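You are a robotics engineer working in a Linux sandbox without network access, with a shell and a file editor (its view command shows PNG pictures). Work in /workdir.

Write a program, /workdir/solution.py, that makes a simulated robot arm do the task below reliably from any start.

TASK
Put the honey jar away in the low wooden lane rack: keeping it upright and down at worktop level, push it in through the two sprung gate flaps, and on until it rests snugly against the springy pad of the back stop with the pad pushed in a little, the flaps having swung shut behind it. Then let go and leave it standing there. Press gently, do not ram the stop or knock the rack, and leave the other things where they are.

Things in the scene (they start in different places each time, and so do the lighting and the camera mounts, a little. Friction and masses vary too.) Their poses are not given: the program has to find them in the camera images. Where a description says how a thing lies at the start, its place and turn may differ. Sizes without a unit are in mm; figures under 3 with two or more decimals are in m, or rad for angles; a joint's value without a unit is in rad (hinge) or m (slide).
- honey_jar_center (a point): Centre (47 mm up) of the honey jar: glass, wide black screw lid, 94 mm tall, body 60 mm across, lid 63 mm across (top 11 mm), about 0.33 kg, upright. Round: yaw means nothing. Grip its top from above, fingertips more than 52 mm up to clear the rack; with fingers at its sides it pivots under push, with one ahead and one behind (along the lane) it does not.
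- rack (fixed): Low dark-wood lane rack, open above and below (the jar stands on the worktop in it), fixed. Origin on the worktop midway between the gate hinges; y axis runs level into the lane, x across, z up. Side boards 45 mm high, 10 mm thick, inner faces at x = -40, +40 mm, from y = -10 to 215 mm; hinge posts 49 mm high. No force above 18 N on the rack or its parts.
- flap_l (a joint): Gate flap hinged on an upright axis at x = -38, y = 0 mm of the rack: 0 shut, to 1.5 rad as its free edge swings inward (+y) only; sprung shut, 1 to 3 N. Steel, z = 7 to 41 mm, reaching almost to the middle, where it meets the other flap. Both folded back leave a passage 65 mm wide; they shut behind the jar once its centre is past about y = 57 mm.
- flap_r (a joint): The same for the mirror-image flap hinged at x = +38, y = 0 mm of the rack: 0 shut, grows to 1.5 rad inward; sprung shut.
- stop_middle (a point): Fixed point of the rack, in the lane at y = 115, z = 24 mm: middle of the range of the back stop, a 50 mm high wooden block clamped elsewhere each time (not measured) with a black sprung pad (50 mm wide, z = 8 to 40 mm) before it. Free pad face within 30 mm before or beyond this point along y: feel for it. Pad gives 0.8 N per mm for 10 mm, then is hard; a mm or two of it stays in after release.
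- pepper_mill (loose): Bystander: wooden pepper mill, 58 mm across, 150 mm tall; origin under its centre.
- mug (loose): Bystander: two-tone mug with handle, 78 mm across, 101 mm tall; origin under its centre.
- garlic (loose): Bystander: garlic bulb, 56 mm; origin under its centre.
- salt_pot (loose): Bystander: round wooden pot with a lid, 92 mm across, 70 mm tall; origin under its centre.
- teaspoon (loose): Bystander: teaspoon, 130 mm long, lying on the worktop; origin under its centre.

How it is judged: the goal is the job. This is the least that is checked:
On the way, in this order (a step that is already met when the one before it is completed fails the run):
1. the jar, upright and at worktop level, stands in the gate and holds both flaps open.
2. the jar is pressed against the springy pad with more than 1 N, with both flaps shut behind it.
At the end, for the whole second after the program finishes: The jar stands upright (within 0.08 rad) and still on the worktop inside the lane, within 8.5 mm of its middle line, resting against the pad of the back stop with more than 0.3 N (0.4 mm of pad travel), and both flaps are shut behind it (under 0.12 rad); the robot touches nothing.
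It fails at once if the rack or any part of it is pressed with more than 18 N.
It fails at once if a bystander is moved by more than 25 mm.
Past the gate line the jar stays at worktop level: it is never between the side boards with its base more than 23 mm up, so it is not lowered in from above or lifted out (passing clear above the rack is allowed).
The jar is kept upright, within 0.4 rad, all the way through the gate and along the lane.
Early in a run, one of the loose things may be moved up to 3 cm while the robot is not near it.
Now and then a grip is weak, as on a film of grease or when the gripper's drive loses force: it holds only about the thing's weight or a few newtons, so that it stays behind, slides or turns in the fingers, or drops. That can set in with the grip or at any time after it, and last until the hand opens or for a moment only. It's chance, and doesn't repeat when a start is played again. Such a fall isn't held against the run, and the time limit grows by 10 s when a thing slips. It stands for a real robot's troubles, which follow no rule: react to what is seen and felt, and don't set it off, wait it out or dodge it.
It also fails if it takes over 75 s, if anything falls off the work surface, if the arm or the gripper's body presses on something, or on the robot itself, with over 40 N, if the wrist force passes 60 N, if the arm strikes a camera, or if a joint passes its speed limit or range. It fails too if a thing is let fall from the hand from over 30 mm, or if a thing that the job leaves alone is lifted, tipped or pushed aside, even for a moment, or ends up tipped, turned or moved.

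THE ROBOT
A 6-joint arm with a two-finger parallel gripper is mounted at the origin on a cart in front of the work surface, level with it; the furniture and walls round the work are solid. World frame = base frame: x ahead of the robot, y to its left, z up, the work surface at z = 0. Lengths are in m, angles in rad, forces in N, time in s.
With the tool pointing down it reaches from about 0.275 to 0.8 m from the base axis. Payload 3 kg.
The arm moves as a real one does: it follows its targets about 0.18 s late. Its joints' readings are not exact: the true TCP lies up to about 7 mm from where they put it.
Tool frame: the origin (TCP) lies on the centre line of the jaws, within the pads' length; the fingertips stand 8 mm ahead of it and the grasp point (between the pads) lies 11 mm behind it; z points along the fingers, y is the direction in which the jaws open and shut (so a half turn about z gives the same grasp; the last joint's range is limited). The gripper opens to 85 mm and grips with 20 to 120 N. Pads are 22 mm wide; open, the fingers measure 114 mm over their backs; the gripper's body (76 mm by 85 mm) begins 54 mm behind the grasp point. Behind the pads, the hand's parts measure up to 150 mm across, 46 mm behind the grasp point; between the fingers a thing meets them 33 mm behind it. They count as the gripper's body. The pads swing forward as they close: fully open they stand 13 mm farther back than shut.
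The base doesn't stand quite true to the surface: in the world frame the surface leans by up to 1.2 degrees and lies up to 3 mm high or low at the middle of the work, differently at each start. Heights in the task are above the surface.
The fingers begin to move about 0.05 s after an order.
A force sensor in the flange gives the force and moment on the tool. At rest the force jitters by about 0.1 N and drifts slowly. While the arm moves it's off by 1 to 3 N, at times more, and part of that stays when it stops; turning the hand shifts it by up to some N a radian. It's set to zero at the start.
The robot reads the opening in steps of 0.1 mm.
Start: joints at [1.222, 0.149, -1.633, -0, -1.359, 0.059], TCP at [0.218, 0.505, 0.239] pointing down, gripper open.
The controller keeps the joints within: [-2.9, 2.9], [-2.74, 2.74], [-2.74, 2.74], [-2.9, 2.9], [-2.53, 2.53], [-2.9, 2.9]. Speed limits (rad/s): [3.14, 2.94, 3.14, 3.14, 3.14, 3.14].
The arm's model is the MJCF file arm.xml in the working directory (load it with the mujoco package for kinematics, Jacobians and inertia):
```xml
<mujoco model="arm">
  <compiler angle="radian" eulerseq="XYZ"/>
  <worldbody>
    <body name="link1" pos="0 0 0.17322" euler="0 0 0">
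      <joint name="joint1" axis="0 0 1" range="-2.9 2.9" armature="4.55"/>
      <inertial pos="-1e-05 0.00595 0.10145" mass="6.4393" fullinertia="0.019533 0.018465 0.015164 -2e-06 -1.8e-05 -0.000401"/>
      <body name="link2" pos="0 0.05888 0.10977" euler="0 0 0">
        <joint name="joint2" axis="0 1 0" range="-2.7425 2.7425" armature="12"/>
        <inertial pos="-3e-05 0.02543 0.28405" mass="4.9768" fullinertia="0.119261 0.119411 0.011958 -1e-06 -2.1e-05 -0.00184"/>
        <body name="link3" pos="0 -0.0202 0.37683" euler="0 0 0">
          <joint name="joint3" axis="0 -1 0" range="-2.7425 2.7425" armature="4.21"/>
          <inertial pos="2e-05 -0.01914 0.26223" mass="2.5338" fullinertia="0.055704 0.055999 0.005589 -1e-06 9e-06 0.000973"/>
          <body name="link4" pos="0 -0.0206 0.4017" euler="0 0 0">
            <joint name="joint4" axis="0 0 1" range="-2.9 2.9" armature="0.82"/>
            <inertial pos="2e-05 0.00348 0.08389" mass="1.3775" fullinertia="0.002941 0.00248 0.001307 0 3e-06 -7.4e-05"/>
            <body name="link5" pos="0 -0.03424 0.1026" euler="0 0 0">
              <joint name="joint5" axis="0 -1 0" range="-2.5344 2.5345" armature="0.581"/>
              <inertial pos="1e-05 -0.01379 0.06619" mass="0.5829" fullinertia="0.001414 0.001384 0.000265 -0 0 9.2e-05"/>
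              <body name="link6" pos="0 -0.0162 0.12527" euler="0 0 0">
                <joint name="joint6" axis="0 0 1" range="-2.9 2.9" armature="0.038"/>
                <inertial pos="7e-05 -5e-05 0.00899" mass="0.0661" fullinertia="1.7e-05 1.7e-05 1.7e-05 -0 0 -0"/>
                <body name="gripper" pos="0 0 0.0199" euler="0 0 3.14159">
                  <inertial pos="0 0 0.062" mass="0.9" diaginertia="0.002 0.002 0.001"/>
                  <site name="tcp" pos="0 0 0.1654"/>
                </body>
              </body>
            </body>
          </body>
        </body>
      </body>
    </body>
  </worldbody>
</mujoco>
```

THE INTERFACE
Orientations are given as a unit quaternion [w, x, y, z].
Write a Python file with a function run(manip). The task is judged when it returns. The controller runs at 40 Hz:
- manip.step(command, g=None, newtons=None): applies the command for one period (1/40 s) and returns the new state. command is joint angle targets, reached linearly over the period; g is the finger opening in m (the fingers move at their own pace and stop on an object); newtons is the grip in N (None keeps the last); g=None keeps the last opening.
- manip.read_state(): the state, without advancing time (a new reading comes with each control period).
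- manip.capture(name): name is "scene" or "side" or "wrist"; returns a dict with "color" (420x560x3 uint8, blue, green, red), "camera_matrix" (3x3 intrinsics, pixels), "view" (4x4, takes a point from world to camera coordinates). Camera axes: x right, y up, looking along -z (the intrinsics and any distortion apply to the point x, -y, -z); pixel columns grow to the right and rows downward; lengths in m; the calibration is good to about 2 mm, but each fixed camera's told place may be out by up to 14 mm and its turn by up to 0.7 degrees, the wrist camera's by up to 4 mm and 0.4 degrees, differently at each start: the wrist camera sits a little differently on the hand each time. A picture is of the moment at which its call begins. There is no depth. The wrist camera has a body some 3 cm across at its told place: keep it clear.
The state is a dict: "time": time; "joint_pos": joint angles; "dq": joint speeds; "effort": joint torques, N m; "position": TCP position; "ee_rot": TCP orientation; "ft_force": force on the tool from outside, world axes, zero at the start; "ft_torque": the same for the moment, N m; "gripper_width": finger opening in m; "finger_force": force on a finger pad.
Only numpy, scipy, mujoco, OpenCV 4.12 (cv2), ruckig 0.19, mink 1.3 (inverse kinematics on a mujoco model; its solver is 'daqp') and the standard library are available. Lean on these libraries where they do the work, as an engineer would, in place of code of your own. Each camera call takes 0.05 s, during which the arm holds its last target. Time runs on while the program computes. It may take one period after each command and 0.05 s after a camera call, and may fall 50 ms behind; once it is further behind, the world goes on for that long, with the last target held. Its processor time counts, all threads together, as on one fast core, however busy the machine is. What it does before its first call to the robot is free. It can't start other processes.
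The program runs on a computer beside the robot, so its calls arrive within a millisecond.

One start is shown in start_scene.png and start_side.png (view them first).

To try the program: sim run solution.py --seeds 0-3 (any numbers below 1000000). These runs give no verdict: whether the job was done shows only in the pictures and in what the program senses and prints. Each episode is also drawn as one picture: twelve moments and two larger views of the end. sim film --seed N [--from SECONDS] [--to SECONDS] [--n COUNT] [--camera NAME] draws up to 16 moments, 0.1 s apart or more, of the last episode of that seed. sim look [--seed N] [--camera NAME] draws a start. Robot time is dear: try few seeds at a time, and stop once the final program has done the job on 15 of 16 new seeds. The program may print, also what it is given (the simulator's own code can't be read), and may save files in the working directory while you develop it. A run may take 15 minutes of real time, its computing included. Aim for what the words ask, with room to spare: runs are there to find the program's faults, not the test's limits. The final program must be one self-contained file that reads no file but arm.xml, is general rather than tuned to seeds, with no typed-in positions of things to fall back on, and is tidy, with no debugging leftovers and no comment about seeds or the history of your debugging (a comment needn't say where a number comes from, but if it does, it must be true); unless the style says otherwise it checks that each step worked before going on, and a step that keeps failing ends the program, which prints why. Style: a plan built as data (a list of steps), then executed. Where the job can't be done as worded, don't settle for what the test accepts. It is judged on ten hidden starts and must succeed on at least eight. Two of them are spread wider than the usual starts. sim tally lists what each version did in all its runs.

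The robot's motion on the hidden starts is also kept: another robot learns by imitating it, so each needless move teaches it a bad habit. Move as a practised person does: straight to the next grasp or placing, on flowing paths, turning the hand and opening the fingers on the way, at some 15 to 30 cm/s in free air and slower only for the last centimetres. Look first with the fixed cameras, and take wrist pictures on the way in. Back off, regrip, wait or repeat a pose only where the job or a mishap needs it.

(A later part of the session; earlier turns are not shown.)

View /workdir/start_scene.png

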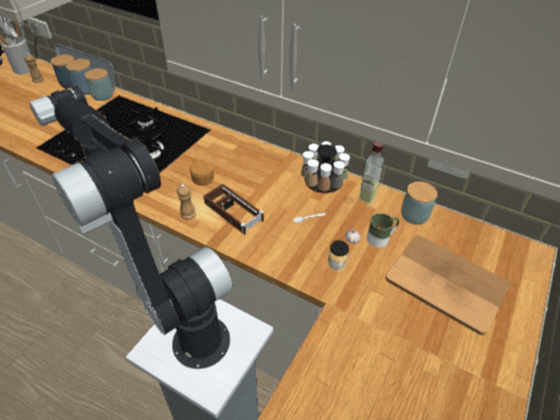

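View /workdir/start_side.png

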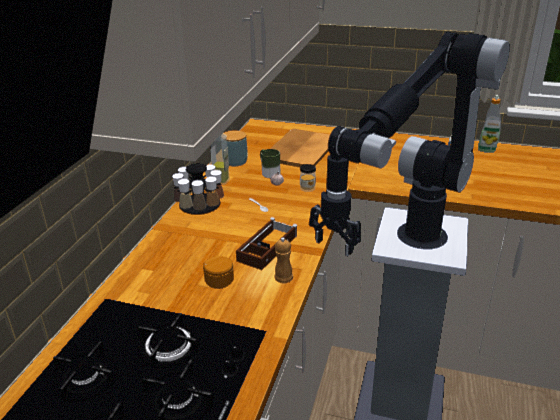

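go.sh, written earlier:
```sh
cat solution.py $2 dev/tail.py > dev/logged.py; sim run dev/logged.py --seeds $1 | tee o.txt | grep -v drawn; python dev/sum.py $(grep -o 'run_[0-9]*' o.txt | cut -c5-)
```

```bash
cd /workdir && cat -n solution.py | sed -n 1,480p
```

```bash
cd /workdir && cat -n solution.py | sed -n 481,1000p; cat dev/go.sh; cat dev/tail.py; cat dev/sum.py; cat dev/fault.py
```

```text
     1	"""Put the honey jar away in the lane rack.
     2	
     3	A fixed camera gives rough places. The wrist camera refines them on the way in by fitting
     4	the outlines of the rack and the lid. The jar is gripped with one finger ahead and one
     5	behind, carried low, pushed through the gate just clear of the worktop and pressed on the
     6	pad by feel. PLAN, at the end of the file, lists the steps. Units: m, rad, N, s.
     7	"""
     8	import copy
     9	from collections import Counter, deque
    10	from dataclasses import dataclass
    11	from typing import Callable, NamedTuple
    12	
    13	import cv2
    14	import mink
    15	import mujoco
    16	import numpy as np
    17	import ruckig
    18	from scipy.interpolate import BSpline
    19	from scipy.ndimage import gaussian_filter1d
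    20	from scipy.optimize import least_squares
    21	from scipy.spatial.transform import Rotation
    22	
    23	# Robot
    24	PERIOD = 0.025
    25	LAG = 0.18
    26	REACH = (0.275, 0.8)
    27	OPEN = 0.085
    28	FINGER_HALF_WIDTH, OPEN_TIP = 0.011, -0.005     # tool x of the pads' sides, tool z of the open tips
    29	LIGHT_GRIP, FIRM_GRIP = 20.0, 50.0
    30	HAND_LEAN = 0.26            # about the jaws' axis; keeps the wrist back from the wall cupboards
    31	
    32	# Jar
    33	JAR_RADIUS, JAR_HEIGHT, JAR_WEIGHT = 0.030, 0.094, 3.2
    34	LID_RADIUS, LID_DEPTH = 0.0314, 0.011
    35	SLACK_WIDTH = 0.064         # finger opening at which a jar pushed by the pad starts to follow the finger
    36	
    37	# Rack, in its own frame
    38	BOARD_INNER, BOARD_OUTER, BOARD_HEIGHT = 0.040, 0.050, 0.045
    39	BOARD_FRONT, BOARD_ROUNDING = -0.010, 0.003
    40	END_INNER, END_OUTER = 0.211, 0.221
    41	RACK_MIDDLE = (BOARD_FRONT + END_OUTER) / 2
    42	POST_X, POST_RADIUS, POST_HEIGHT = 0.045, 0.0076, 0.049
    43	FLAP_TOP = 0.041
    44	PAD_BOTTOM, PAD_TOP, PAD_STIFFNESS = 0.008, 0.040, 800.0
    45	PAD_THICKNESS, PAD_ROUNDING = 0.0057, 0.002
    46	PAD_LEAD = 0.001            # the pad is felt this much before the place where its face is seen
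    47	PAD_RANGE = (0.085, 0.145)
    48	GATE_ENTRY = -0.042         # jar centre just short of the flaps
    49	GATE_HALFWAY = 0.025        # jar centre up to which the flaps push it back
    50	GATE_PASSED = 0.060         # jar centre by which the flaps are free to shut
    51	LANE_END = PAD_RANGE[1] - JAR_RADIUS + 0.012     # farthest the jar's centre may be sent
    52	
    53	# Heights above the worktop
    54	GRASP_HEIGHT = 0.072        # TCP, jar standing
    55	HOVER_HEIGHT = 0.130        # TCP, fingertips clear of the lid
    56	TRAVEL_HEIGHT = 0.205       # TCP, clear of the tallest thing
    57	CARRY_LIFT = 0.015          # jar base, so low that a slip leaves it standing
    58	CLEARING_LIFT = 0.120       # jar base, when there is no way round the other things
    59	LANE_LIFT = 0.002           # jar base in the lane
    60	
    61	# Speeds, forces and margins
    62	TRAVEL_SPEED, CARRY_SPEED, CLOSE_SPEED, LANE_SPEED, PRESS_SPEED = 0.28, 0.20, 0.10, 0.06, 0.015
    63	SINK_SPEED, EASE_SPEEDS = 0.010, (0.004, 0.016)     # hand going down and fingers opening, on release
    64	PRESS_DEPTH, PRESS_FORCE = 0.003, 1.7
    65	LEAST_TRAVEL = 0.0003       # of the pad, as seen, after letting go
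    66	FORCE_LIMIT = 12.0
    67	YIELD = 0.002               # m/s per N of side or floor contact
    68	CARRY_SHIFT, LANE_SHIFT = 0.002, 0.0045     # how far the lid may move in the fingers
    69	CLEARANCE = JAR_RADIUS + 0.015
    70	PICTURE_INTERVAL = 0.35
    71	TRIES = 4
    72	
    73	UP = np.array([0.0, 0.0, 1.0])
    74	
    75	
    76	class StepFailed(Exception):
    77	    """A step did not have its intended effect."""
    78	
    79	
    80	def require(condition, reason):
    81	    if not condition:
    82	        raise StepFailed(reason)
    83	
    84	
    85	def rotation(vector):
    86	    return cv2.Rodrigues(np.asarray(vector, float))[0]
    87	
    88	
    89	def ring(count):
    90	    angles = np.arange(count) * 2 * np.pi / count
    91	    return np.c_[np.cos(angles), np.sin(angles), np.zeros(count)]
    92	
    93	
    94	def box(xs, ys, zs):
    95	    return np.array([(x, y, z) for x in xs for y in ys for z in zs])
    96	
    97	
    98	def ramp(value, zero, one):
    99	    return np.clip((value - zero) / (one - zero), 0, 1)
   100	
   101	
   102	# ---------------------------------------------------------------------------------------
   103	# Pictures and rough search
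   104	
   105	
   106	class Grid:
   107	    """Square cells on a level plane; rows run along x and columns along y."""
   108	
   109	    CELL = 0.004
   110	
   111	    def __init__(self, centre, half_size):
   112	        self.corner = np.asarray(centre[:2], float) - half_size
   113	        self.shape = tuple(int(n) for n in np.broadcast_to(half_size, 2) * 2 / self.CELL + 1)
   114	        self.xy = self.corner + np.moveaxis(np.indices(self.shape), 0, -1) * self.CELL
   115	
   116	    def lookup(self, values, points):
   117	        index = np.round((points[:, :2] - self.corner) / self.CELL).astype(int)
   118	        return values[tuple(np.clip(index, 0, np.array(self.shape) - 1).T)]
   119	
   120	    def peak(self, score):
   121	        index = np.unravel_index(score.argmax(), self.shape)
   122	        return float(score[index]), self.xy[index]
   123	
   124	
   125	WORKSPACE = Grid((0.52, 0.0), np.array([0.32, 0.64]))
   126	
   127	
   128	class Picture:
   129	    """A colour picture with its calibration.
   130	
   131	    `correction` is a small turn of the camera followed by the time by which the picture of
   132	    a moving camera lags its told pose, owing to motion blur.
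   133	    """
   134	
   135	    def __init__(self, shot):
   136	        self.color = cv2.GaussianBlur(shot["color"].astype(np.float32), (0, 0), 0.8)
   137	        self.matrix = shot["camera_matrix"]
   138	        self.axes = shot["view"][:3, :3] * [[1], [-1], [-1]]
   139	        self.eye = np.linalg.inv(shot["view"])[:3, 3]
   140	        self.velocity, self.spin, self.correction = np.zeros(3), np.zeros(3), np.zeros(4)
   141	        self.usable = np.ones(self.color.shape[:2], np.uint8)
   142	        blue, _, red = self.color[::6, ::6].reshape(-1, 3).T
   143	        wood = red - blue >= 0.75 * np.percentile(red - blue, 95)
   144	        self.wood_red, self.wood_warmth = np.median(red[wood]), np.median((red - blue)[wood])
   145	
   146	    def of_hand(self):
   147	        """The same picture, for things that move with the camera and so do not lag."""
   148	        view = copy.copy(self)
   149	        view.velocity = view.spin = np.zeros(3)
   150	        return view
   151	
   152	    def project(self, points, correction=None):
   153	        *twist, delay = self.correction if correction is None else correction
   154	        turn = rotation(twist + self.axes @ self.spin * delay)
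   155	        pixels = (points - self.eye + self.velocity * delay) @ (self.matrix @ turn @ self.axes).T
   156	        return pixels[..., :2] / pixels[..., 2:]
   157	
   158	    def ignore(self, points):
   159	        """Leave out whatever the convex hull of these world points covers."""
   160	        if ((points - self.eye) @ self.axes[2]).min() > 0.01:
   161	            cv2.fillConvexPoly(self.usable, cv2.convexHull(self.project(points).astype(np.int32)), 0)
   162	
   163	    def sample(self, pixels):
   164	        """Colours at a 2-D array of pixels, and which of them are usable."""
   165	        pixels = pixels.astype(np.float32)
   166	        return (cv2.remap(self.color, pixels, None, cv2.INTER_LINEAR),
   167	                cv2.remap(self.usable, pixels, None, cv2.INTER_NEAREST) > 0)
   168	
   169	    def materials(self, points):
   170	        """How much each of a 2-D array of world points looks like each material, 0 to 1."""
   171	        color, seen = self.sample(self.project(points))
   172	        blue, green, red = np.moveaxis(color / self.wood_red, -1, 0)
   173	        warmth = (red - blue) * self.wood_red / self.wood_warmth
   174	        dark = ramp(red, 0.70, 0.50)
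   175	        looks = {"wood": ramp(warmth, 0.55, 0.85), "steel": ramp(blue - 0.6 * red, 0.03, 0.15), "dark": dark,
   176	                 "black": dark * ramp(warmth, 0.6, 0.4) * ramp(green - (red + blue) / 2, 0.035, 0.015)}
   177	        return {"seen": seen} | {name: look * seen for name, look in looks.items()}
   178	
   179	    def layer(self, grid, height):
   180	        return self.materials(np.dstack([grid.xy, np.full(grid.shape, height)]))
   181	
   182	
   183	def share(mask):
   184	    return (mask / mask.sum()).astype(np.float32)
   185	
   186	
   187	def correlate(values, kernel):
   188	    return cv2.filter2D(values.astype(np.float32), -1, kernel, borderType=cv2.BORDER_CONSTANT)
   189	
   190	
   191	def search_rack(picture, grid, yaws):
   192	    """Best match (score, middle, yaw) of a frame of the rack's size standing on the wood."""
   193	    layers = [picture.layer(grid, z) for z in (0.008, 0.024, 0.040)]
   194	    solid = layers[1]["seen"] * (0.5 - np.max([layer["wood"] for layer in layers], axis=0))
   195	    offsets = Grid((0, 0), 0.14).xy
   196	    matches = []
   197	    for yaw in yaws:
   198	        x, y = abs(np.moveaxis(offsets @ rotation(yaw * UP)[:2, :2], -1, 0))
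   199	        beyond = np.maximum(x - BOARD_OUTER, y - (END_OUTER - RACK_MIDDLE))
   200	        kernel = (share(abs(beyond + 0.006) < 0.005) - 0.6 * share(abs(beyond - 0.014) < 0.006)
   201	                  - 0.4 * share((beyond < -0.022) & (y > 0.04)))
   202	        matches.append((*grid.peak(correlate(solid, kernel)), yaw))
   203	    return max(matches, key=lambda match: match[0])
   204	
   205	
   206	def search_lid(picture, grid, height):
   207	    """Best match (score, place) of a lone black disc of the lid's size within the arm's reach."""
   208	    layer = picture.layer(grid, height - 0.004)
   209	    radius = np.linalg.norm(Grid((0, 0), 0.048).xy, axis=-1)
   210	
   211	    def mean_seen(look, mask):
   212	        return correlate(layer[look], share(mask)) / np.maximum(correlate(layer["seen"], share(mask)), 0.75)
   213	
   214	    disc, border = radius < LID_RADIUS - 0.002, abs(radius - LID_RADIUS - 0.010) < 0.005
   215	    score = mean_seen("black", disc) - mean_seen("dark", border)
   216	    distance = np.linalg.norm(grid.xy, axis=-1)
   217	    return grid.peak(score * (distance > REACH[0]) * (distance < REACH[1]))
   218	
   219	
   220	# ---------------------------------------------------------------------------------------
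   221	# Fitting outlines
   222	
   223	
   224	class Fit(NamedTuple):
   225	    values: np.ndarray
   226	    covariance: np.ndarray
   227	    agreeing: int       # edge points that lie on the fitted outline
   228	    in_view: int        # edge points that could have been seen
   229	
   230	
   231	class Outline:
   232	    """Points on a body's edges, each between two faces, with the colour step seen across it."""
   233	
   234	    TO_WOOD, FROM_STEEL, FROM_BLACK = (-1, 0, 1), (-1, 0, 0), (0, 0, 1)
   235	    BLUR_SHRINK = 0.45      # pixels by which an outline appears inside the true one
   236	
   237	    def __init__(self, rows):
   238	        point, self.tangent, self.face_a, self.face_b, self.rounding, self.step = (
   239	            np.array(column, float) for column in zip(*rows))
   240	        self.core = point - self.rounding[:, None] * (self.face_a + self.face_b)
   241	        self.is_marking = (self.face_a == self.face_b).all(axis=1)
   242	
   243	    def find(self, picture, turn, origin, correction, reach):
   244	        """Search across the expected outline: indices, pixels and normals of finds, and the count in view."""
   245	        points = self.core @ turn.T + origin
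   246	        face_a, face_b = self.face_a @ turn.T, self.face_b @ turn.T
   247	        sight = picture.eye - points
   248	        good = ((sight * face_a).sum(1) * (sight * face_b).sum(1) < 0) | self.is_marking
   249	        pixels = picture.project(points, correction)
   250	        along = picture.project(points + 1e-3 * self.tangent @ turn.T, correction) - pixels
   251	        normals = along[:, ::-1] * (1, -1) / np.linalg.norm(along, axis=1, keepdims=True)
   252	        outward = picture.project(points + 1e-3 * (face_a + face_b), correction) - pixels
   253	        normals *= np.sign((outward * normals).sum(1))[:, None]
   254	        swell = self.rounding * picture.matrix[0, 0] / abs(sight @ picture.axes[2]) - self.BLUR_SHRINK
   255	        offsets = np.arange(-reach - 1, reach + 1.1, 0.5)
   256	        color, seen = picture.sample(pixels[:, None] + normals[:, None] * (swell[:, None] + offsets)[..., None])
   257	        profile = np.einsum("nsc,nc->ns", color, self.step) / picture.wood_red
   258	        slope = profile[:, 2:] - profile[:, :-2]
   259	        best = slope[:, 1:-1].argmax(axis=1)
   260	        before, top, after = (slope[np.arange(len(best)), best + i] for i in range(3))
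   261	        good &= seen.all(axis=1)
   262	        in_view = int(good.sum())
   263	        good &= (top > 0.055) & (top >= before) & (top >= after)
   264	        shift = offsets[best + 2] + 0.25 * (before - after) / (before - 2 * top + after - 1e-9)
   265	        return np.flatnonzero(good), (pixels + normals * shift[:, None])[good], normals[good], in_view
   266	
   267	    def fit(self, picture, place, mean, covariance, reaches):
   268	        """Update a Gaussian estimate, where place(values) is (turn, origin, camera correction)."""
   269	        spread = np.linalg.cholesky(covariance)
   270	        change = np.zeros(len(mean))
   271	        for reach in reaches:
   272	            index, pixels, normals, in_view = self.find(picture, *place(mean + spread @ change), reach)
   273	            core, tolerance = self.core[index], reach / 4
   274	
   275	            def misses(change):
   276	                turn, origin, correction = place(mean + spread @ change)
   277	                return ((picture.project(core @ turn.T + origin, correction) - pixels) * normals).sum(1)
   278	
   279	            def residuals(change):
   280	                miss = misses(change) / tolerance
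   281	                return np.r_[np.sign(miss) * np.sqrt(np.log1p(miss ** 2)), change]
   282	
   283	            result = least_squares(residuals, change, method="lm", ftol=1e-3, x_scale=1.0)
   284	            change = result.x
   285	        covariance = spread @ np.linalg.inv(result.jac.T @ result.jac) @ spread.T
   286	        return Fit(mean + spread @ change, covariance, int((abs(misses(change)) < 1.5).sum()), in_view)
   287	
   288	
   289	def rack_outline():
   290	    rows = []
   291	
   292	    def edge(start, end, face, count):
   293	        vertical = UP if start[2] > 0 else -UP
   294	        tangent = np.subtract(end, start) / np.linalg.norm(np.subtract(end, start))
   295	        rows.extend((point, tangent, face, vertical, BOARD_ROUNDING, Outline.TO_WOOD)
   296	                    for point in np.linspace(start, end, count))
   297	
   298	    for side in (-1, 1):
   299	        outer, inner = side * BOARD_OUTER, side * BOARD_INNER
   300	        for z in (0.0, BOARD_HEIGHT):
   301	            edge((outer, 0.015, z), (outer, 0.205, z), (side, 0, 0), 20)
   302	        edge((inner, 0.03, 0), (inner, 0.19, 0), (-side, 0, 0), 16)
   303	        rows.extend(((side * POST_X, 0, POST_HEIGHT) + POST_RADIUS * out, np.cross(UP, out),
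   304	                     out, out, 0.0, Outline.FROM_STEEL) for out in ring(12))
   305	    for z in (0.0, BOARD_HEIGHT):
   306	        edge((-0.04, END_OUTER, z), (0.04, END_OUTER, z), (0, 1, 0), 10)
   307	    edge((-0.025, END_INNER, 0), (0.025, END_INNER, 0), (0, -1, 0), 6)
   308	    return Outline(rows)
   309	
   310	
   311	def lid_outline():
   312	    return Outline([(LID_RADIUS * out + z * UP, np.cross(UP, out), out, vertical, 0.001, Outline.FROM_BLACK)
   313	                    for z, vertical in ((0.0, UP), (-LID_DEPTH, -UP)) for out in ring(90)])
   314	
   315	
   316	def fingertip_outline():
   317	    """The inner and the camera-side edges of the open fingertips, in the tool frame."""
   318	    rows = []
   319	    for side in (-1, 1):
   320	        rows += [((x, side * OPEN / 2, OPEN_TIP), (1, 0, 0), (0, -side, 0), UP, 0.0, Outline.FROM_BLACK)
   321	                 for x in np.linspace(-0.007, 0.007, 6)]
   322	        rows += [((FINGER_HALF_WIDTH, side * (OPEN / 2 + y), OPEN_TIP), (0, 1, 0), (1, 0, 0), UP, 0.0,
   323	                  Outline.FROM_BLACK) for y in np.linspace(0.002, 0.005, 3)]
   324	    return Outline(rows)
   325	
   326	
   327	RACK_OUTLINE, LID_OUTLINE, FINGERTIP_OUTLINE = rack_outline(), lid_outline(), fingertip_outline()
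   328	
   329	
   330	def jar_hull(lid, margin):
   331	    rim = lid + (LID_RADIUS + margin) * ring(16)
   332	    return np.r_[rim + margin * UP, rim - JAR_HEIGHT * UP]
   333	
   334	
   335	class Rack:
   336	    """The rack's pose and the wrist camera's correction, estimated together picture by picture."""
   337	
   338	    def __init__(self, middle, yaw):
   339	        origin = np.r_[middle, 0] - rotation(yaw * UP) @ (0, RACK_MIDDLE, 0)
   340	        self.values = np.r_[origin, yaw, np.zeros(5), 0.008]        # origin, yaw, lean, correction
   341	        self.covariance = np.diag(np.r_[0.008, 0.008, 0.005, 0.04, 0.015, 0.015, [0.007] * 3, 0.010] ** 2)
   342	        self.last_eye = None
   343	        self.pad_readings = []
   344	        self.pad = None             # the free pad's face, along the lane
   345	
   346	    @staticmethod
   347	    def place(values):
   348	        return rotation((*values[4:6], 0)) @ rotation(values[3] * UP), values[:3], values[6:]
   349	
   350	    yaw = property(lambda self: self.values[3])
   351	    correction = property(lambda self: self.values[6:])
   352	    axes = property(lambda self: self.place(self.values)[0])
   353	    touch = property(lambda self: self.pad - PAD_LEAD - JAR_RADIUS)     # jar centre on meeting the pad
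   354	    is_fitted = property(lambda self: self.last_eye is not None)
   355	
   356	    def to_world(self, points):
   357	        return np.asarray(points) @ self.axes.T + self.values[:3]
   358	
   359	    def to_rack(self, points):
   360	        return (points - self.values[:3]) @ self.axes
   361	
   362	    def hull(self, margin):
   363	        half = BOARD_OUTER + margin
   364	        return self.to_world(box((-half, half), (BOARD_FRONT - margin, END_OUTER + margin), (0, 0.055)))
   365	
   366	    def gate_steel(self, picture):
   367	        """How much steel the picture shows near the gate line, which tells one end from the other."""
   368	        x, y = np.meshgrid(np.linspace(-POST_X, POST_X, 19), np.linspace(-0.01, 0.01, 9))
   369	        gate = self.to_world(np.dstack([x, y, np.full_like(x, FLAP_TOP)]))
   370	        return picture.materials(gate)["steel"].max(axis=0).mean()
   371	
   372	    def update(self, picture):
   373	        """Refine the fit with a wrist picture; the first must show most of the rack."""
   374	        if self.is_fitted:
   375	            drift = 0.0003 + 0.004 * np.linalg.norm(picture.eye - self.last_eye)    # joint reading errors
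   376	            covariance = self.covariance + np.diag(np.r_[[drift] * 3, np.zeros(7)] ** 2)
   377	            fit = RACK_OUTLINE.fit(picture, self.place, self.values, covariance, (14, 7, 3))
   378	            good = fit.agreeing >= max(12, 0.35 * fit.in_view)
   379	        else:
   380	            grid = Grid(self.to_world((0, RACK_MIDDLE, 0)), 0.2)
   381	            score, middle, yaw = search_rack(picture, grid, self.yaw + np.linspace(-0.09, 0.09, 7))
   382	            fit = RACK_OUTLINE.fit(picture, self.place, Rack(middle, yaw).values, self.covariance, (12, 6, 3))
   383	            good = score > 0.5 and fit.agreeing >= max(50, 0.65 * fit.in_view)
   384	        if good:
   385	            self.values, self.covariance, self.last_eye = fit.values, fit.covariance, picture.eye
   386	        picture.correction = self.correction
   387	
   388	    def pad_edge(self, picture, xs, ys, front):
   389	        """Where among the evenly spaced `ys` the pad's front or back edge is, or None."""
   390	        y, x = np.meshgrid(ys, xs)
   391	        eye = self.to_rack(picture.eye)
   392	        z = np.where((y > eye[1]) == front, PAD_BOTTOM + PAD_ROUNDING, PAD_TOP - PAD_ROUNDING)
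   393	        color, seen = picture.sample(picture.project(self.to_world(np.dstack([x, y, z]))))
   394	        red = color[..., 2].mean(axis=0) / picture.wood_red
   395	        if front:
   396	            edge = np.argmax(red < (red.min() + red.max()) / 2)
   397	        else:
   398	            edge = np.argmax(gaussian_filter1d(red, 0.0005 / (ys[1] - ys[0]), order=1, mode="nearest"))
   399	        if not 10 < edge < len(ys) - 10 or np.ptp(red) < 0.3 or not seen[:, edge - 10:edge + 10].all():
   400	            return None
   401	        overhang = PAD_ROUNDING * (np.hypot(1, (ys[edge] - eye[1]) / (eye[2] - z[0, edge])) - 1)
   402	        return ys[edge] + (overhang if front else -overhang)
   403	
   404	    def read_pad(self, picture):
   405	        """Find the pad's face roughly, from above the empty lane."""
   406	        ys = np.arange(PAD_RANGE[0] - 0.02, PAD_RANGE[1] + 0.015, 0.0001)
   407	        face = self.pad_edge(picture, np.linspace(-0.012, 0.012, 7), ys, front=True)
   408	        if face is not None:
   409	            self.pad_readings.append(face)
   410	            self.pad = float(np.median(self.pad_readings))
   411	
   412	    def pad_travel(self, picture):
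   413	        """How far the pad is in, from its back edge on the camera's side of the jar; None if hidden."""
   414	        xs = np.linspace(0.018, 0.022, 9) * np.sign(self.to_rack(picture.eye)[0])
   415	        back = self.pad_edge(picture, xs, self.pad + np.arange(0.0, 0.017, 0.00005), front=False)
   416	        return None if back is None else back - PAD_THICKNESS - self.pad
   417	
   418	    def flaps_are_shut(self, picture):
   419	        """Whether steel runs straight across the gate, from each hinge to the middle."""
   420	        y, x = np.meshgrid(np.linspace(-0.003, 0.003, 13), np.r_[-0.022:-0.005:6j, 0.005:0.022:6j])
   421	        look = picture.materials(self.to_world(np.dstack([x, y, np.full_like(x, FLAP_TOP)])))
   422	        steel = look["steel"].max(axis=1)[look["seen"].all(axis=1)]
   423	        return len(steel) >= 4 and (steel > 0.5).mean() > 0.8
   424	
   425	
   426	def fit_lid(picture, rack, guess, spread, reaches, least=12):
   427	    """Centre of the lid's top near `guess`, or None if its outline is not there."""
   428	    turn = rack.axes
   429	    fit = LID_OUTLINE.fit(picture, lambda values: (turn, values, picture.correction),
   430	                          guess, np.diag(np.square(spread)), reaches)
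   431	    return fit.values if fit.agreeing >= max(least, 0.4 * fit.in_view) else None
   432	
   433	
   434	def find_lid(picture, rack, near, half_size):
   435	    """Centre of the standing jar's lid within `half_size` of `near`, or None."""
   436	    height = rack.to_world((*rack.to_rack(near)[:2], JAR_HEIGHT))[2]
   437	    score, place = search_lid(picture, Grid(near, half_size + 0.048), height)
   438	    if score < 0.45:
   439	        return None
   440	    return fit_lid(picture, rack, np.r_[place, height], (0.004, 0.004, 0.002), (14, 7, 3), least=25)
   441	
   442	
   443	# ---------------------------------------------------------------------------------------
   444	# Moving
   445	
   446	
   447	def curve(controls):
   448	    """Points 1 mm apart on the B-spline of these control points, and their distances along it."""
   449	    degree = min(3, len(controls) - 1)
   450	    knots = np.r_[np.zeros(degree), np.linspace(0, 1, len(controls) - degree + 1), np.ones(degree)]
   451	    points = BSpline(knots, np.array(controls, float), degree)(np.linspace(0, 1, 800))
   452	    travelled = np.r_[0, np.cumsum(np.linalg.norm(np.diff(points, axis=0), axis=1) + 1e-9)]
   453	    distances = np.linspace(0, travelled[-1], int(travelled[-1] / 0.001) + 3)
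   454	    return np.c_[tuple(np.interp(distances, travelled, axis) for axis in points.T)], distances
   455	
   456	
   457	class Path:
   458	    """A smooth TCP path; speed_at(points, distances left) limits the speed along it."""
   459	
   460	    ACCELERATION = 0.5
   461	
   462	    def __init__(self, controls, speed_at):
   463	        points, self.distances = curve(controls)
   464	        self.points, self.length, spacing = points, self.distances[-1], self.distances[1]
   465	        bend = np.linalg.norm(np.gradient(np.gradient(points, axis=0), axis=0), axis=1) / spacing ** 2
   466	        speeds = np.minimum(speed_at(points, self.length - self.distances),
   467	                            np.sqrt(self.ACCELERATION / np.clip(bend, 1e-3, 500)))
   468	        room = 2 * self.ACCELERATION * self.distances
   469	        self.speeds = np.sqrt(np.minimum.accumulate((speeds ** 2 + room)[::-1])[::-1] - room)
   470	
   471	    def point(self, distance):
   472	        return np.array([np.interp(distance, self.distances, axis) for axis in self.points.T])
   473	
   474	    def speed(self, distance):
   475	        return float(np.interp(distance, self.distances, self.speeds))
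   476	
   477	    def distance_of(self, point):
   478	        return self.distances[np.linalg.norm(self.points - point, axis=1).argmin()]
   479	
   480
```

```text
   481	class Arm:
   482	    """Follows a path as far as `goal` and shifted by `trim`; both may change on the way."""
   483	
   484	    def __init__(self, manip):
   485	        self.manip = manip
   486	        self.kinematics = mink.Configuration(mujoco.MjModel.from_xml_path("arm.xml"))
   487	        self.task = mink.FrameTask("tcp", "site", position_cost=1.0, orientation_cost=0.3)
   488	        self.limits = [mink.ConfigurationLimit(self.kinematics.model)]
   489	        self.generator, self.trajectory = ruckig.Ruckig(4), ruckig.Trajectory(4)
   490	        self.motion = ruckig.InputParameter(4)      # distance along the path, then the trim
   491	        self.motion.synchronization = ruckig.Synchronization.No
   492	        self.state = manip.read_state()
   493	        self.kinematics.update(self.state["joint_pos"])
   494	        self.forces = deque([self.state["ft_force"]], maxlen=40)
   495	        self.opening, self.grip_force = OPEN, LIGHT_GRIP
   496	        self.last_picture, self.owed = -np.inf, 0.0
   497	        self.earlier = self.state
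   498	        self.target, self.hand = self.position, self.axes
   499	        self.follow([self.position], CLOSE_SPEED)
   500	
   501	    time = property(lambda self: self.state["time"])
   502	    position = property(lambda self: self.state["position"])
   503	    width = property(lambda self: self.state["gripper_width"])
   504	    axes = property(lambda self: Rotation.from_quat(self.state["ee_rot"], scalar_first=True).as_matrix())
   505	    progress = property(lambda self: self.motion.current_position[0])
   506	    picture_due = property(lambda self: self.time - self.last_picture >= PICTURE_INTERVAL)
   507	    trim_to_go = property(lambda self: np.linalg.norm(self.trim - self.motion.current_position[1:]))
   508	    lag = property(lambda self: np.linalg.norm(self.target - self.position))
   509	
   510	    @property
   511	    def arrived(self):
   512	        """Whether the commanded motion is over; the arm itself is still `lag` behind."""
   513	        return np.allclose(self.motion.current_position, np.r_[self.goal, self.trim], atol=2e-4)
   514	
   515	    def force(self, count=4):
   516	        return np.median(list(self.forces)[-count:], axis=0)
   517	
   518	    def follow(self, controls, speed, hand=None):
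   519	        """Set out from the present target along the spline of these further control points.
   520	
   521	        `speed` is a number or a function as for Path. The hand turns to the axes `hand` early on.
   522	        """
   523	        self.path = Path([self.target, *controls], speed if callable(speed) else lambda *_: speed)
   524	        self.first_hand = self.hand
   525	        self.turn = np.zeros(3) if hand is None else Rotation.from_matrix(hand @ self.hand.T).as_rotvec()
   526	        self.goal, self.trim = self.path.length, np.zeros(3)
   527	        self.motion.current_position = self.motion.current_velocity = [0.0] * 4
   528	        self.motion.current_acceleration = [0.0] * 4
   529	        self.motion.max_acceleration, self.motion.max_jerk = [0.8, 0.5, 0.5, 0.5], [12.0, 4.0, 4.0, 4.0]
   530	
   531	    def step(self, ahead=0.0):
   532	        """Run one control period, also covering `ahead` seconds in which no command will come."""
   533	        motion = self.motion
   534	        speed = self.path.speed(self.progress + 0.06 * motion.current_velocity[0])
   535	        motion.max_velocity = [speed, 0.12, 0.12, 0.12]
   536	        motion.target_position = np.r_[self.goal, self.trim].tolist()
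   537	        self.generator.calculate(motion, self.trajectory)
   538	        motion.current_position, motion.current_velocity, motion.current_acceleration = (
   539	            self.trajectory.at_time(PERIOD + self.owed + ahead))
   540	        self.owed = ahead
   541	        self.target = self.path.point(self.progress) + motion.current_position[1:]
   542	        turned = ramp(self.progress, 0, 0.4 * self.path.length)
   543	        self.hand = rotation(self.turn * turned ** 2 * (3 - 2 * turned)) @ self.first_hand
   544	        self.task.set_target(mink.SE3.from_rotation_and_translation(mink.SO3.from_matrix(self.hand), self.target))
   545	        for _ in range(2):
   546	            velocity = mink.solve_ik(self.kinematics, [self.task], 1.0, "daqp", 1e-8, limits=self.limits)
   547	            self.kinematics.integrate_inplace(velocity, 1.0)
   548	        self.earlier, self.state = self.state, self.manip.step(self.kinematics.q, self.opening, self.grip_force)
   549	        self.forces.append(self.state["ft_force"])
   550	
   551	    def wait(self, seconds):
   552	        for _ in range(round(seconds / PERIOD)):
   553	            self.step()
   554	
   555	    def halt(self, recoil=False):
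   556	        """Brake hard; with `recoil`, take the target back to where the arm really is."""
   557	        speed = self.motion.current_velocity[0]
   558	        self.trim = np.array(self.motion.current_position[1:])
   559	        self.goal = min(self.goal, self.progress + 0.035 * speed + speed ** 2 / 4)
   560	        if recoil:
   561	            self.goal = min(self.goal, self.path.distance_of(self.position - self.trim))
   562	        self.motion.max_acceleration, self.motion.max_jerk = [2.0] * 4, [30.0] * 4
   563	        while not self.arrived:
   564	            self.step()
   565	        self.wait(2 * LAG)
   566	
   567	    def require_free(self, is_free, reason):
   568	        if not is_free:
   569	            self.halt(recoil=True)
   570	            raise StepFailed(reason)
   571	
   572	    def wrist_picture(self):
   573	        """Take a picture without breaking stride."""
   574	        self.step(ahead=PERIOD)
   575	        self.last_picture = self.time
   576	        picture = Picture(self.manip.capture("wrist"))
   577	        elapsed = self.time - self.earlier["time"]
   578	        before = Rotation.from_quat(self.earlier["ee_rot"], scalar_first=True).as_matrix()
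   579	        picture.spin = Rotation.from_matrix(self.axes @ before.T).as_rotvec() / elapsed
   580	        picture.velocity = ((self.position - self.earlier["position"]) / elapsed
   581	                            + np.cross(picture.spin, picture.eye - self.position))
   582	        return picture
   583	
   584	
   585	# ---------------------------------------------------------------------------------------
   586	# The job
   587	
   588	
   589	def in_lane(base, run_in=0.0):
   590	    """Whether a jar with this base is in the lane or lined up within `run_in` of its gate."""
   591	    x, y, z = base
   592	    return abs(x) < 0.012 and GATE_ENTRY - run_in < y < LANE_END and z < 0.02
   593	
   594	
   595	class Job:
   596	    """What is known about the scene, and the actions that the plan is made of."""
   597	
   598	    def __init__(self, manip):
   599	        self.manip = manip
   600	        self.arm = Arm(manip)
   601	        self.rack = None
   602	        self.hand = None                    # the tool's axes for the whole job
   603	        self.pictures = deque(maxlen=10)    # from the way in, for mapping the other things
   604	        self.jaws, self.jaws_seen = np.zeros(3), False      # the TCP as the wrist camera sees it, tool frame
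   605	        self.lid, self.lid_seen = None, False               # top of the standing jar; seen from the wrist?
   606	        self.held = None                    # the same point in the tool frame, while gripped
   607	        self.held_width = None
   608	        self.firm_at = None                 # when the grip was tightened, after lift-off
   609	        self.empty_force = None             # force reading with an empty hand
   610	        self.free_force = None              # force reading with the jar hanging free
   611	        self.lane_origin = self.lane_direction = None       # TCP line along the lane, as planned
   612	        self.nudge = np.zeros(3)            # yielding to contact, in the rack's frame
   613	        self.flaps_shut = False
   614	        self.touched_at = None              # jar centre along the lane at which the pad starts to give
   615	        self.travel = None                  # pad travel left after letting go
   616	
   617	    # Sensing
   618	
   619	    def look(self):
   620	        """Take a wrist picture and mask the fingers out."""
   621	        arm = self.arm
   622	        picture = arm.wrist_picture()
   623	        picture.correction = self.rack.correction
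   624	        if self.rack.is_fitted and abs(arm.width - OPEN) < 0.0003:
   625	            self.spot_jaws(picture.of_hand())
   626	        half, margin = arm.width / 2, 0.001 if self.jaws_seen else 0.005
   627	        side = FINGER_HALF_WIDTH + margin
   628	        finger = np.r_[box((-side, side), (half - margin, half + 0.014), (0.002,)),
   629	                       box((-0.02, 0.02), (half - margin, half + 0.04), (-0.045,))]
   630	        for mirror in (-1, 1):
   631	            picture.of_hand().ignore((finger * (1, mirror, 1) + self.jaws) @ arm.axes.T + arm.position)
   632	        return picture
   633	
   634	    def spot_jaws(self, picture):
   635	        """Measure the wrist camera's offset on the hand from the open fingertips."""
   636	        axes, position = self.arm.axes, self.arm.position
   637	        fit = FINGERTIP_OUTLINE.fit(picture, lambda values: (axes, position + axes @ values, picture.correction),
   638	                                    self.jaws, np.eye(3) * 0.003 ** 2, (5, 3) if self.jaws_seen else (20, 8, 3))
   639	        if fit.agreeing >= 15:
   640	            self.jaws, self.jaws_seen = fit.values, True
   641	
   642	    def spot_jar(self, picture):
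   643	        """Find the standing jar near its last known place; returns whether it is there."""
   644	        for half_size in (0.012, 0.05) if self.lid_seen else (0.08,):
   645	            lid = find_lid(picture, self.rack, self.lid, half_size)
   646	            if lid is not None:
   647	                self.lid, self.lid_seen = lid, True
   648	                return True
   649	        return False
   650	
   651	    def look_ahead(self):
   652	        """Refine the rack, its pad and the jar with one picture."""
   653	        picture, rack = self.look(), self.rack
   654	        rack.update(picture)
   655	        if rack.is_fitted:
   656	            if self.empty_force is None:
   657	                self.pictures.append(picture)
   658	                rack.read_pad(picture)
   659	            if np.linalg.norm(self.lid[:2] - self.arm.position[:2]) < 0.14:
   660	                self.spot_jar(picture)
   661	
   662	    def look_at_load(self, tolerance):
   663	        """Take a picture with the jar in hand; fail if it has shifted by more than `tolerance`."""
   664	        picture, rack = self.look(), self.rack
   665	        lid = fit_lid(picture.of_hand(), rack, self.held_lid(), (0.003, 0.003, 0.0003), (14, 6, 3))
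   666	        require(lid is not None and np.linalg.norm(lid - self.held_lid()) < tolerance,
   667	                "the jar has shifted in the fingers")
   668	        fingers_only = picture.usable.copy()
   669	        picture.of_hand().ignore(jar_hull(lid, 0.002))
   670	        rack.update(picture)
   671	        y = self.held_base()[1]
   672	        self.flaps_shut |= y > GATE_PASSED - 0.005 and rack.flaps_are_shut(picture)
   673	        picture.usable = fingers_only
   674	        if 0.003 < rack.touch - y < 0.06:
   675	            error = rack.pad_travel(picture)
   676	            if error is not None and abs(error) < 0.005 and rack.touch + error - y > 0.001:
   677	                rack.pad += error
   678	        return picture
   679	
   680	    def grasp_position(self):
   681	        """TCP position that puts the lid's rim midway across the pads."""
   682	        rim = JAR_HEIGHT - LID_DEPTH / 2
   683	        return self.lid - LID_DEPTH / 2 * UP + self.hand @ ((rim - GRASP_HEIGHT) * UP - self.jaws)
   684	
   685	    def held_lid(self):
   686	        return self.arm.position + self.arm.axes @ self.held
   687	
   688	    def held_base(self):
   689	        """Centre of the gripped jar's base in the rack's frame."""
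   690	        return self.rack.to_rack(self.held_lid()) - JAR_HEIGHT * UP
   691	
   692	    def hand_for(self, bases):
   693	        """TCP positions that put the gripped jar's base at these points of the rack's frame."""
   694	        return self.rack.to_world(np.asarray(bases) + JAR_HEIGHT * UP) - self.arm.axes @ self.held
   695	
   696	    def contact(self, count=4):
   697	        """Force on the gripped jar from outside, in the rack's frame."""
   698	        return (self.arm.force(count) - self.free_force) @ self.rack.axes
   699	
   700	    def grip_is_firm(self):
   701	        return self.firm_at is not None and self.arm.time - self.firm_at > 0.15
   702	
   703	    # Finding the way to the gate
   704	
   705	    def clearance_map(self):
   706	        """Distance from each workspace cell to the nearest thing other than the jar."""
   707	        blocked = np.zeros(WORKSPACE.shape, bool)
   708	        for picture in self.pictures:
   709	            picture.ignore(jar_hull(self.lid, 0.008))
   710	            picture.ignore(self.rack.hull(0.008))
   711	            layer = picture.layer(WORKSPACE, self.lid[2] - JAR_HEIGHT)
   712	            blocked = np.where(layer["seen"], layer["wood"] < 0.5, blocked)
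   713	        blocked = cv2.morphologyEx(blocked.astype(np.uint8), cv2.MORPH_OPEN, np.ones((2, 2), np.uint8)) > 0
   714	        x, y, _ = np.moveaxis(self.rack.to_rack(np.dstack([WORKSPACE.xy, np.zeros(WORKSPACE.shape)])), -1, 0)
   715	        blocked |= ((abs(x) < BOARD_OUTER) & (y > BOARD_FRONT) & (y < END_OUTER)
   716	                    & ((abs(x) > BOARD_INNER) | (y > 0.01)))
   717	        return cv2.distanceTransform((~blocked).astype(np.uint8), cv2.DIST_L2, 5) * Grid.CELL
   718	
   719	    def route_to_gate(self, start):
   720	        """Control points for the jar's base, in the rack's frame, from `start` into the lane."""
   721	        x, y, z = start
   722	        if in_lane(start, 0.02):
   723	            return [(x, y, 2 * LANE_LIFT), (0, y + 0.004, 2 * LANE_LIFT), (0, y + 0.012, LANE_LIFT)]
   724	        lift = [(x, y, z + 0.7 * CARRY_LIFT), (x, y, z + CARRY_LIFT)]
   725	        entry = [(0, GATE_ENTRY + 0.012 * (i - 1), LANE_LIFT + 0.001 * (3 - i)) for i in range(4)]
   726	        clearance = self.clearance_map()
   727	        ends = self.rack.to_world(np.array([start, entry[0]]))
   728	        wanted = min(CLEARANCE, WORKSPACE.lookup(clearance, ends).min() - Grid.CELL)
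   729	        for swerve in (0, -0.02, 0.02, -0.04, 0.04, -0.07, 0.07, -0.1, 0.1):
   730	            for run_in in (0.3, 0.1):
   731	                turn_in = np.array([0, GATE_ENTRY - 0.015 - run_in * np.hypot(x, y - GATE_ENTRY)])
   732	                across = np.array([turn_in[1] - y, x]) / np.linalg.norm(turn_in - (x, y))
< truncated lines 253-321 >
...arget[:2], max(arm.target[2], TRAVEL_HEIGHT - 0.03))], CARRY_SPEED)
   802	        while not arm.arrived:
   803	            arm.step()
   804	
   805	    # Steps
   806	
   807	    def survey(self):
   808	        """Find the rack and the jar roughly with the fixed cameras."""
   809	        self.lid, self.lid_seen = None, False
   810	        for camera in ("scene", "side"):
   811	            picture = Picture(self.manip.capture(camera))
   812	            if self.rack is None:
   813	                score, middle, yaw = search_rack(picture, WORKSPACE, np.radians(np.arange(-90, 90, 4)))
   814	                if score > 0.5:
   815	                    self.rack = max(Rack(middle, yaw), Rack(middle, yaw + np.pi),
   816	                                    key=lambda rack: rack.gate_steel(picture))
   817	                    outward = yaw if rotation(yaw * UP)[:2, 0] @ middle > 0 else yaw + np.pi
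   818	                    self.hand = Rotation.from_euler("xyz", (np.pi, -HAND_LEAN, outward)).as_matrix()
   819	            if self.lid is None:
   820	                score, place = search_lid(picture, WORKSPACE, JAR_HEIGHT)
   821	                if score > 0.72:
   822	                    self.lid = np.r_[place, JAR_HEIGHT]
   823	            if self.rack is not None and self.lid is not None:
   824	                break
   825	        require(self.rack is not None, "the rack is not in sight")
   826	        require(self.lid is not None, "no upright jar is in sight")
   827	
   828	    def reach(self):
   829	        """Swing over the rack and down round the jar, steering by wrist pictures."""
   830	        arm, rack = self.arm, self.rack
   831	        grasp = self.grasp_position()
   832	        descending = arm.position[2] < HOVER_HEIGHT - 0.02
   833	        controls = [] if descending else [(*grasp[:2], HOVER_HEIGHT), (*grasp[:2], HOVER_HEIGHT - 0.03)]
   834	        if rack.pad is None:
   835	            over_rack = [(*(rack.to_world((0, y, 0)) - 0.03 * self.hand[:, 0])[:2], TRAVEL_HEIGHT)
   836	                         for y in (END_OUTER + 0.06, 0.06)]
   837	            over_rack.sort(key=lambda point: np.linalg.norm(point - arm.position))
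   838	            controls = [*over_rack, (*grasp[:2], TRAVEL_HEIGHT - 0.01), *controls]
   839	
   840	        def speed_at(points, _):
   841	            return np.interp(points[:, 2], (GRASP_HEIGHT + 0.02, HOVER_HEIGHT + 0.06), (CLOSE_SPEED, TRAVEL_SPEED))
   842	
   843	        arm.follow([*controls, grasp], speed_at, self.hand)
   844	        hover = arm.path.distance_of(np.r_[grasp[:2], HOVER_HEIGHT])
   845	        waited, untouched = 0.0, arm.force()
   846	        while True:
   847	            arm.goal = arm.path.length if descending else hover
   848	            if descending and arm.arrived and arm.lag < 0.008:
   849	                return
   850	            x, y, _ = rack.to_rack(arm.position)
   851	            in_view = rack.is_fitted or (abs(x) < 0.15 and abs(y - RACK_MIDDLE) < 0.07)
   852	            if arm.picture_due and in_view and arm.position[2] > HOVER_HEIGHT - 0.02:
   853	                self.look_ahead()
   854	            else:
   855	                arm.step()
   856	            if self.lid_seen and rack.pad is not None:
   857	                arm.trim = self.grasp_position() - grasp
   858	                descending |= arm.trim_to_go < 0.006 and arm.progress > hover - 0.06
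   859	            else:
   860	                waited += PERIOD * arm.arrived
   861	                require(waited < 0.8, f"the wrist camera misses the {'rack' if rack.pad is None else 'jar'}")
   862	            if arm.position[2] > HOVER_HEIGHT:
   863	                untouched = arm.force(12)
   864	            arm.require_free(np.linalg.norm(arm.force(3) - untouched) < FORCE_LIMIT, "the hand has met something")
   865	
   866	    def grip(self):
   867	        """Close lightly at first: the pads swing forward and bear on the standing jar."""
   868	        arm = self.arm
   869	        arm.opening, arm.grip_force = 2 * LID_RADIUS + 0.003, LIGHT_GRIP
   870	        lid = fit_lid(self.look(), self.rack, self.lid, (0.003, 0.003, 0.003), (20, 8, 3), least=25)
   871	        self.lid = self.lid if lid is None else lid
   872	        arm.wait(0.125)
   873	        if self.empty_force is None or self.rack.to_rack(self.lid)[1] < GATE_ENTRY:
   874	            self.empty_force = arm.force()
   875	        arm.follow([arm.target + LANE_LIFT * UP], PRESS_SPEED)
   876	        while arm.state["finger_force"] < 0.3 * LIGHT_GRIP and arm.opening > 2 * LID_RADIUS - 0.008:
   877	            arm.opening -= 0.03 * PERIOD
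   878	            arm.step()
   879	        require(abs(arm.width - 2 * LID_RADIUS) < 0.004, "the fingers did not close on the lid")
   880	        arm.opening = 0.0
   881	        held = arm.axes.T @ (self.lid - arm.position)
   882	        held[1] = self.jaws[1]
   883	        picture = self.look()
   884	        lid = fit_lid(picture.of_hand(), self.rack, arm.position + arm.axes @ held, (0.001, 0.001, 0.0005), (14, 6, 3))
   885	        require(lid is not None, "the lid is not between the fingers")
   886	        self.held, self.held_width = arm.axes.T @ (lid - arm.position), arm.width
   887	        self.free_force, self.firm_at = self.empty_force - JAR_WEIGHT * UP, None
   888	
   889	    def carry(self):
   890	        """Lift the jar a little and bring it to the gate, still moving on into the lane."""
   891	        arm, rack = self.arm, self.rack
   892	        self.nudge, self.flaps_shut = np.zeros(3), False
   893	        self.lane_origin, self.lane_direction = self.hand_for((0, 0, 0)), rack.axes[:, 1]
   894	
   895	        def speed_at(_, left):
   896	            y = LANE_END - left
   897	            return np.minimum(np.interp(GATE_ENTRY - y, (0.01, 0.06), (LANE_SPEED, CARRY_SPEED)),
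   898	                              np.interp(rack.touch - y, (0.0, 0.05), (PRESS_SPEED, CARRY_SPEED)))
   899	
   900	        start = base = self.held_base()
   901	        arm.follow(self.hand_for([*self.route_to_gate(start), (0, LANE_END, LANE_LIFT)]), speed_at)
   902	        while not in_lane(base):
   903	            self.move_load(CARRY_SHIFT)
   904	            base = self.held_base()
   905	            require(not self.grip_is_firm() or arm.state["finger_force"] > 0.5 * FIRM_GRIP, "the grip is weak")
   906	            if base[2] > max(start[2], 0) + 0.007:
   907	                require(self.contact(7)[2] < 0.75 * JAR_WEIGHT, "the jar's weight is gone from the hand")
   908	
   909	    def push(self):
   910	        """Go through the gate to just short of the pad."""
   911	        deadline = self.arm.time + 8
   912	        while self.held_base()[1] < self.rack.touch - 0.002:
   913	            self.advance(max(self.rack.touch + PRESS_DEPTH, GATE_PASSED))
   914	            require(self.arm.time < deadline, "the jar does not get along the lane")
   915	
   916	    def press(self):
   917	        """Press the pad in a little: on until it is felt and the flaps are seen to be shut."""
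   918	        arm, rack = self.arm, self.rack
   919	        goal, deadline = max(rack.touch + PRESS_DEPTH, GATE_PASSED), arm.time + 6
   920	        while True:
   921	            self.advance(goal)
   922	            require(arm.time < deadline, "the jar does not settle at the pad")
   923	            if not (arm.arrived and self.grip_is_firm() and self.held_base()[1] > goal - 0.0007):
   924	                continue
   925	            travel = rack.pad_travel(self.look_at_load(LANE_SHIFT))
   926	            y = self.held_base()[1]
   927	            for _ in range(3):
   928	                self.advance(goal)
   929	            pressure = -self.contact()[1]
   930	            if pressure > PRESS_FORCE and self.flaps_shut:
   931	                self.touched_at = min(rack.touch, y - pressure / PAD_STIFFNESS) if travel is None else y - travel
   932	                return
   933	            require(pressure < 0.6 * FORCE_LIMIT, "the flaps do not shut")
   934	            goal += max(PRESS_DEPTH - pressure / PAD_STIFFNESS, 0.0015)
   935	            require(goal < LANE_END, "the pad is not felt")
   936	
   937	    def let_go(self):
   938	        """Leave the jar standing, and see that the pad stays pushed in."""
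   939	        arm, rack = self.arm, self.rack
   940	        self.lid = self.held_lid()
   941	        self.release(max(self.held_base()[2], 0.001), self.touched_at)
   942	        arm.wait(0.075)
   943	        picture = self.look()
   944	        rack.update(picture)
   945	        self.travel = rack.pad_travel(picture)
   946	        arm.step()
   947	        require(arm.width > 2 * LID_RADIUS + 0.01, "the fingers did not open")
   948	        require(self.travel is None or self.travel > LEAST_TRAVEL, "the pad has pushed the jar off")
   949	
   950	    def withdraw(self):
   951	        """Rise clear and see that the jar stands at the pad behind the shut flaps."""
   952	        self.rise()
   953	        picture, rack = self.look(), self.rack
   954	        rack.update(picture)
   955	        require(self.spot_jar(picture), "the jar is not standing in the lane")
   956	        x, y, _ = rack.to_rack(self.lid)
   957	        require(abs(x) < 0.007, "the jar is off the middle line")
   958	        require(y > rack.touch - 0.002, "the jar does not rest against the pad")
   959	        require(rack.flaps_are_shut(picture), "the flaps have not shut")
   960	        travel = "an unseen amount" if self.travel is None else f"{1e3 * self.travel:.2f} mm"
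   961	        print(f"The jar is put away, {1e3 * abs(x):.1f} mm off the middle line, with the pad in by {travel}.")
   962	
   963	    # Recovery
   964	
   965	    def leave_gate(self):
   966	        """Stop, and draw the jar back if the flaps would throw it out on release."""
   967	        arm = self.arm
   968	        arm.halt()
   969	        if self.held is None:
   970	            return
   971	        x, y, z = self.held_base()
   972	        if abs(x) < 0.02 and GATE_ENTRY + 0.006 < y < GATE_HALFWAY:
   973	            arm.follow([self.hand_for((x, GATE_ENTRY - 0.004, max(z, LANE_LIFT)))], LANE_SPEED)
   974	            while not arm.arrived:
   975	                arm.step()
   976	            arm.wait(2 * LAG)
   977	
   978	    def free_hand(self):
   979	        """Stand the jar down if it still hangs in the fingers, and open them."""
   980	        arm = self.arm
   981	        if self.held is not None:
   982	            x, y, gap = self.held_base()
   983	            self.lid = self.rack.to_world((x, y, JAR_HEIGHT))
   984	            if self.contact(8)[2] < 0.5 * JAR_WEIGHT:
   985	                picture = self.look()
   986	                lid = fit_lid(picture, self.rack, self.held_lid(), (0.001, 0.001, 0.008), (30, 12, 3))
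   987	                gap -= 0.01 if lid is None else max(self.held_lid()[2] - lid[2], 0)
   988	            else:
   989	                gap = 0.0
   990	            self.release(max(gap, 0), y - PRESS_DEPTH if y > GATE_HALFWAY else np.inf)
   991	        arm.opening, deadline = OPEN, arm.time + 1.0
   992	        while arm.width < OPEN - 0.0003 and arm.time < deadline:
   993	            arm.step()
   994	
   995	    def find_jar_again(self):
   996	        """See whether the jar stands between the open fingers; if not, look from above."""
   997	        arm = self.arm
   998	        if self.lid_seen and arm.position[2] < HOVER_HEIGHT - 0.02 and self.spot_jar(self.look()):
   999	            across, along, _ = abs(arm.axes.T @ (self.grasp_position() - arm.position))
  1000	            if across < 0.02 and along < 0.012:
cat solution.py $2 dev/tail.py > dev/logged.py; sim run dev/logged.py --seeds $1 | tee o.txt | grep -v drawn; python dev/sum.py $(grep -o 'run_[0-9]*' o.txt | cut -c5-)

# ---- dev logging
import pickle as _pk, traceback as _tb, time as _tm
_run=run;TRIES=globals().get('_TRIES',2)
class _M:
    def __init__(s,m): s.m=m;s.log=[];s.pics=[];s.job=None;s.name=""
    def read_state(s): return s.m.read_state()
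    def info(s):
        j=s.job;d=dict(name=s.name)
        if j is None or not hasattr(j,"pictures"): return d
        d.update(target=j.arm.target.copy(),lid=None if j.lid is None else j.lid.copy(),held=None if j.held is None else j.held.copy(),nudge=j.nudge.copy())
        if j.rack is not None: d.update(rack=j.rack.values.copy(),pads=[] if j.rack.pad is None else [j.rack.pad])
        if j.held is not None and j.free_force is not None: d.update(base=j.held_base(),contact=j.contact(1))
        return d
    def step(s,q,g=None,n=None):
        if "_fault" in globals(): q,g,n=_fault(s,q,g,n)
        i=s.info();st=s.m.step(q,g,n);s.log.append(dict(st,g=g,**i));return st
    def capture(s,n):
        st=s.m.read_state();c=s.m.capture(n);s.pics.append(dict(c,cam=n,state=st,vel=(s.log[-1]['position']-s.log[-2]['position'])/(s.log[-1]['time']-s.log[-2]['time']) if len(s.log)>1 else np.zeros(3),**s.info()));return c
def run(manip):
    global PLAN
    import dataclasses
    m=_M(manip);init=Job.__init__
    def _i(self,mm): m.job=self;init(self,mm)
    Job.__init__=_i
    def wrap(st):
        def f(job):
            m.name=st.name;m.marks.append("%s@%.2f"%(st.name,m.m.read_state()["time"]));return st.act(job)
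        return dataclasses.replace(st,act=f)
    m.marks=[];PLAN=type(PLAN)(wrap(s) for s in PLAN)
    try: _run(m)
    except Exception: print(_tb.format_exc())
    name="data/run_%s.pkl"%(str(abs(m.pics[0]["view"][0,3]))[4:9])
    print(name," ".join(m.marks))
    _pk.dump((m.log,m.pics[:55]),open(name,"wb"))
    if "_dump" in globals(): _dump(name)
import sys,pickle,numpy as np
for f in sys.argv[1:]:
    log,pics=pickle.load(open("data/run_%s.pkl"%f,"rb"))
    L=[l for l in log if "base" in l and l["name"] in("push","press")]
    if not L: print(f,"no lane");continue
    b=np.array([l["base"] for l in L])*1e3;c=np.array([l["contact"] for l in L]);g=b[:,1]<60
    G=[l for l in log if "base" in l and l["name"]=="let go"]
    td=next((l["base"][2]*1e3 for l in G if l["contact"][2]>4),np.nan)
    pr=[l["contact"][1] for l in L if l["name"]=="press"][-5:]
    print(f,"gate |x|max %.1f z %.1f..%.1f Fside %.1f Falong %.1f Fup %.1f | press %.1f touchdown %.1f minTCP %.0f pad %.0f lean %s"%(abs(b[g,0]).max() if g.any() else 0,b[:,2].min(),b[:,2].max(),abs(c[:,0]).max(),-c[:,1].min(),c[:,2].max(),-np.mean(pr),td,min(l["position"][2]-l["rack"][2] for l in log)*1e3,np.median(log[-1]["pads"])*1e3,(log[-1]["rack"][4:]*1e3).round()))
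_TRIES=3
_F=dict(stage=0,on=False)
def _fault(m,q,g,n):
    j=m.job
    if _F["on"] and j.held is None: _F["on"]=False;_F["stage"]+=1
    if j.held is not None and j.free_force is not None and not _F["on"] and _F["stage"]<2 and m.name in("carry","push"):
        if j.held_base()[1]>(-.15,-.012)[_F["stage"]]: _F["on"]=True;print("  inject at %.2f"%j.arm.time)
    return (q,max(g,(.064,.0665)[_F["stage"]]),n) if _F["on"] else (q,g,n)
```

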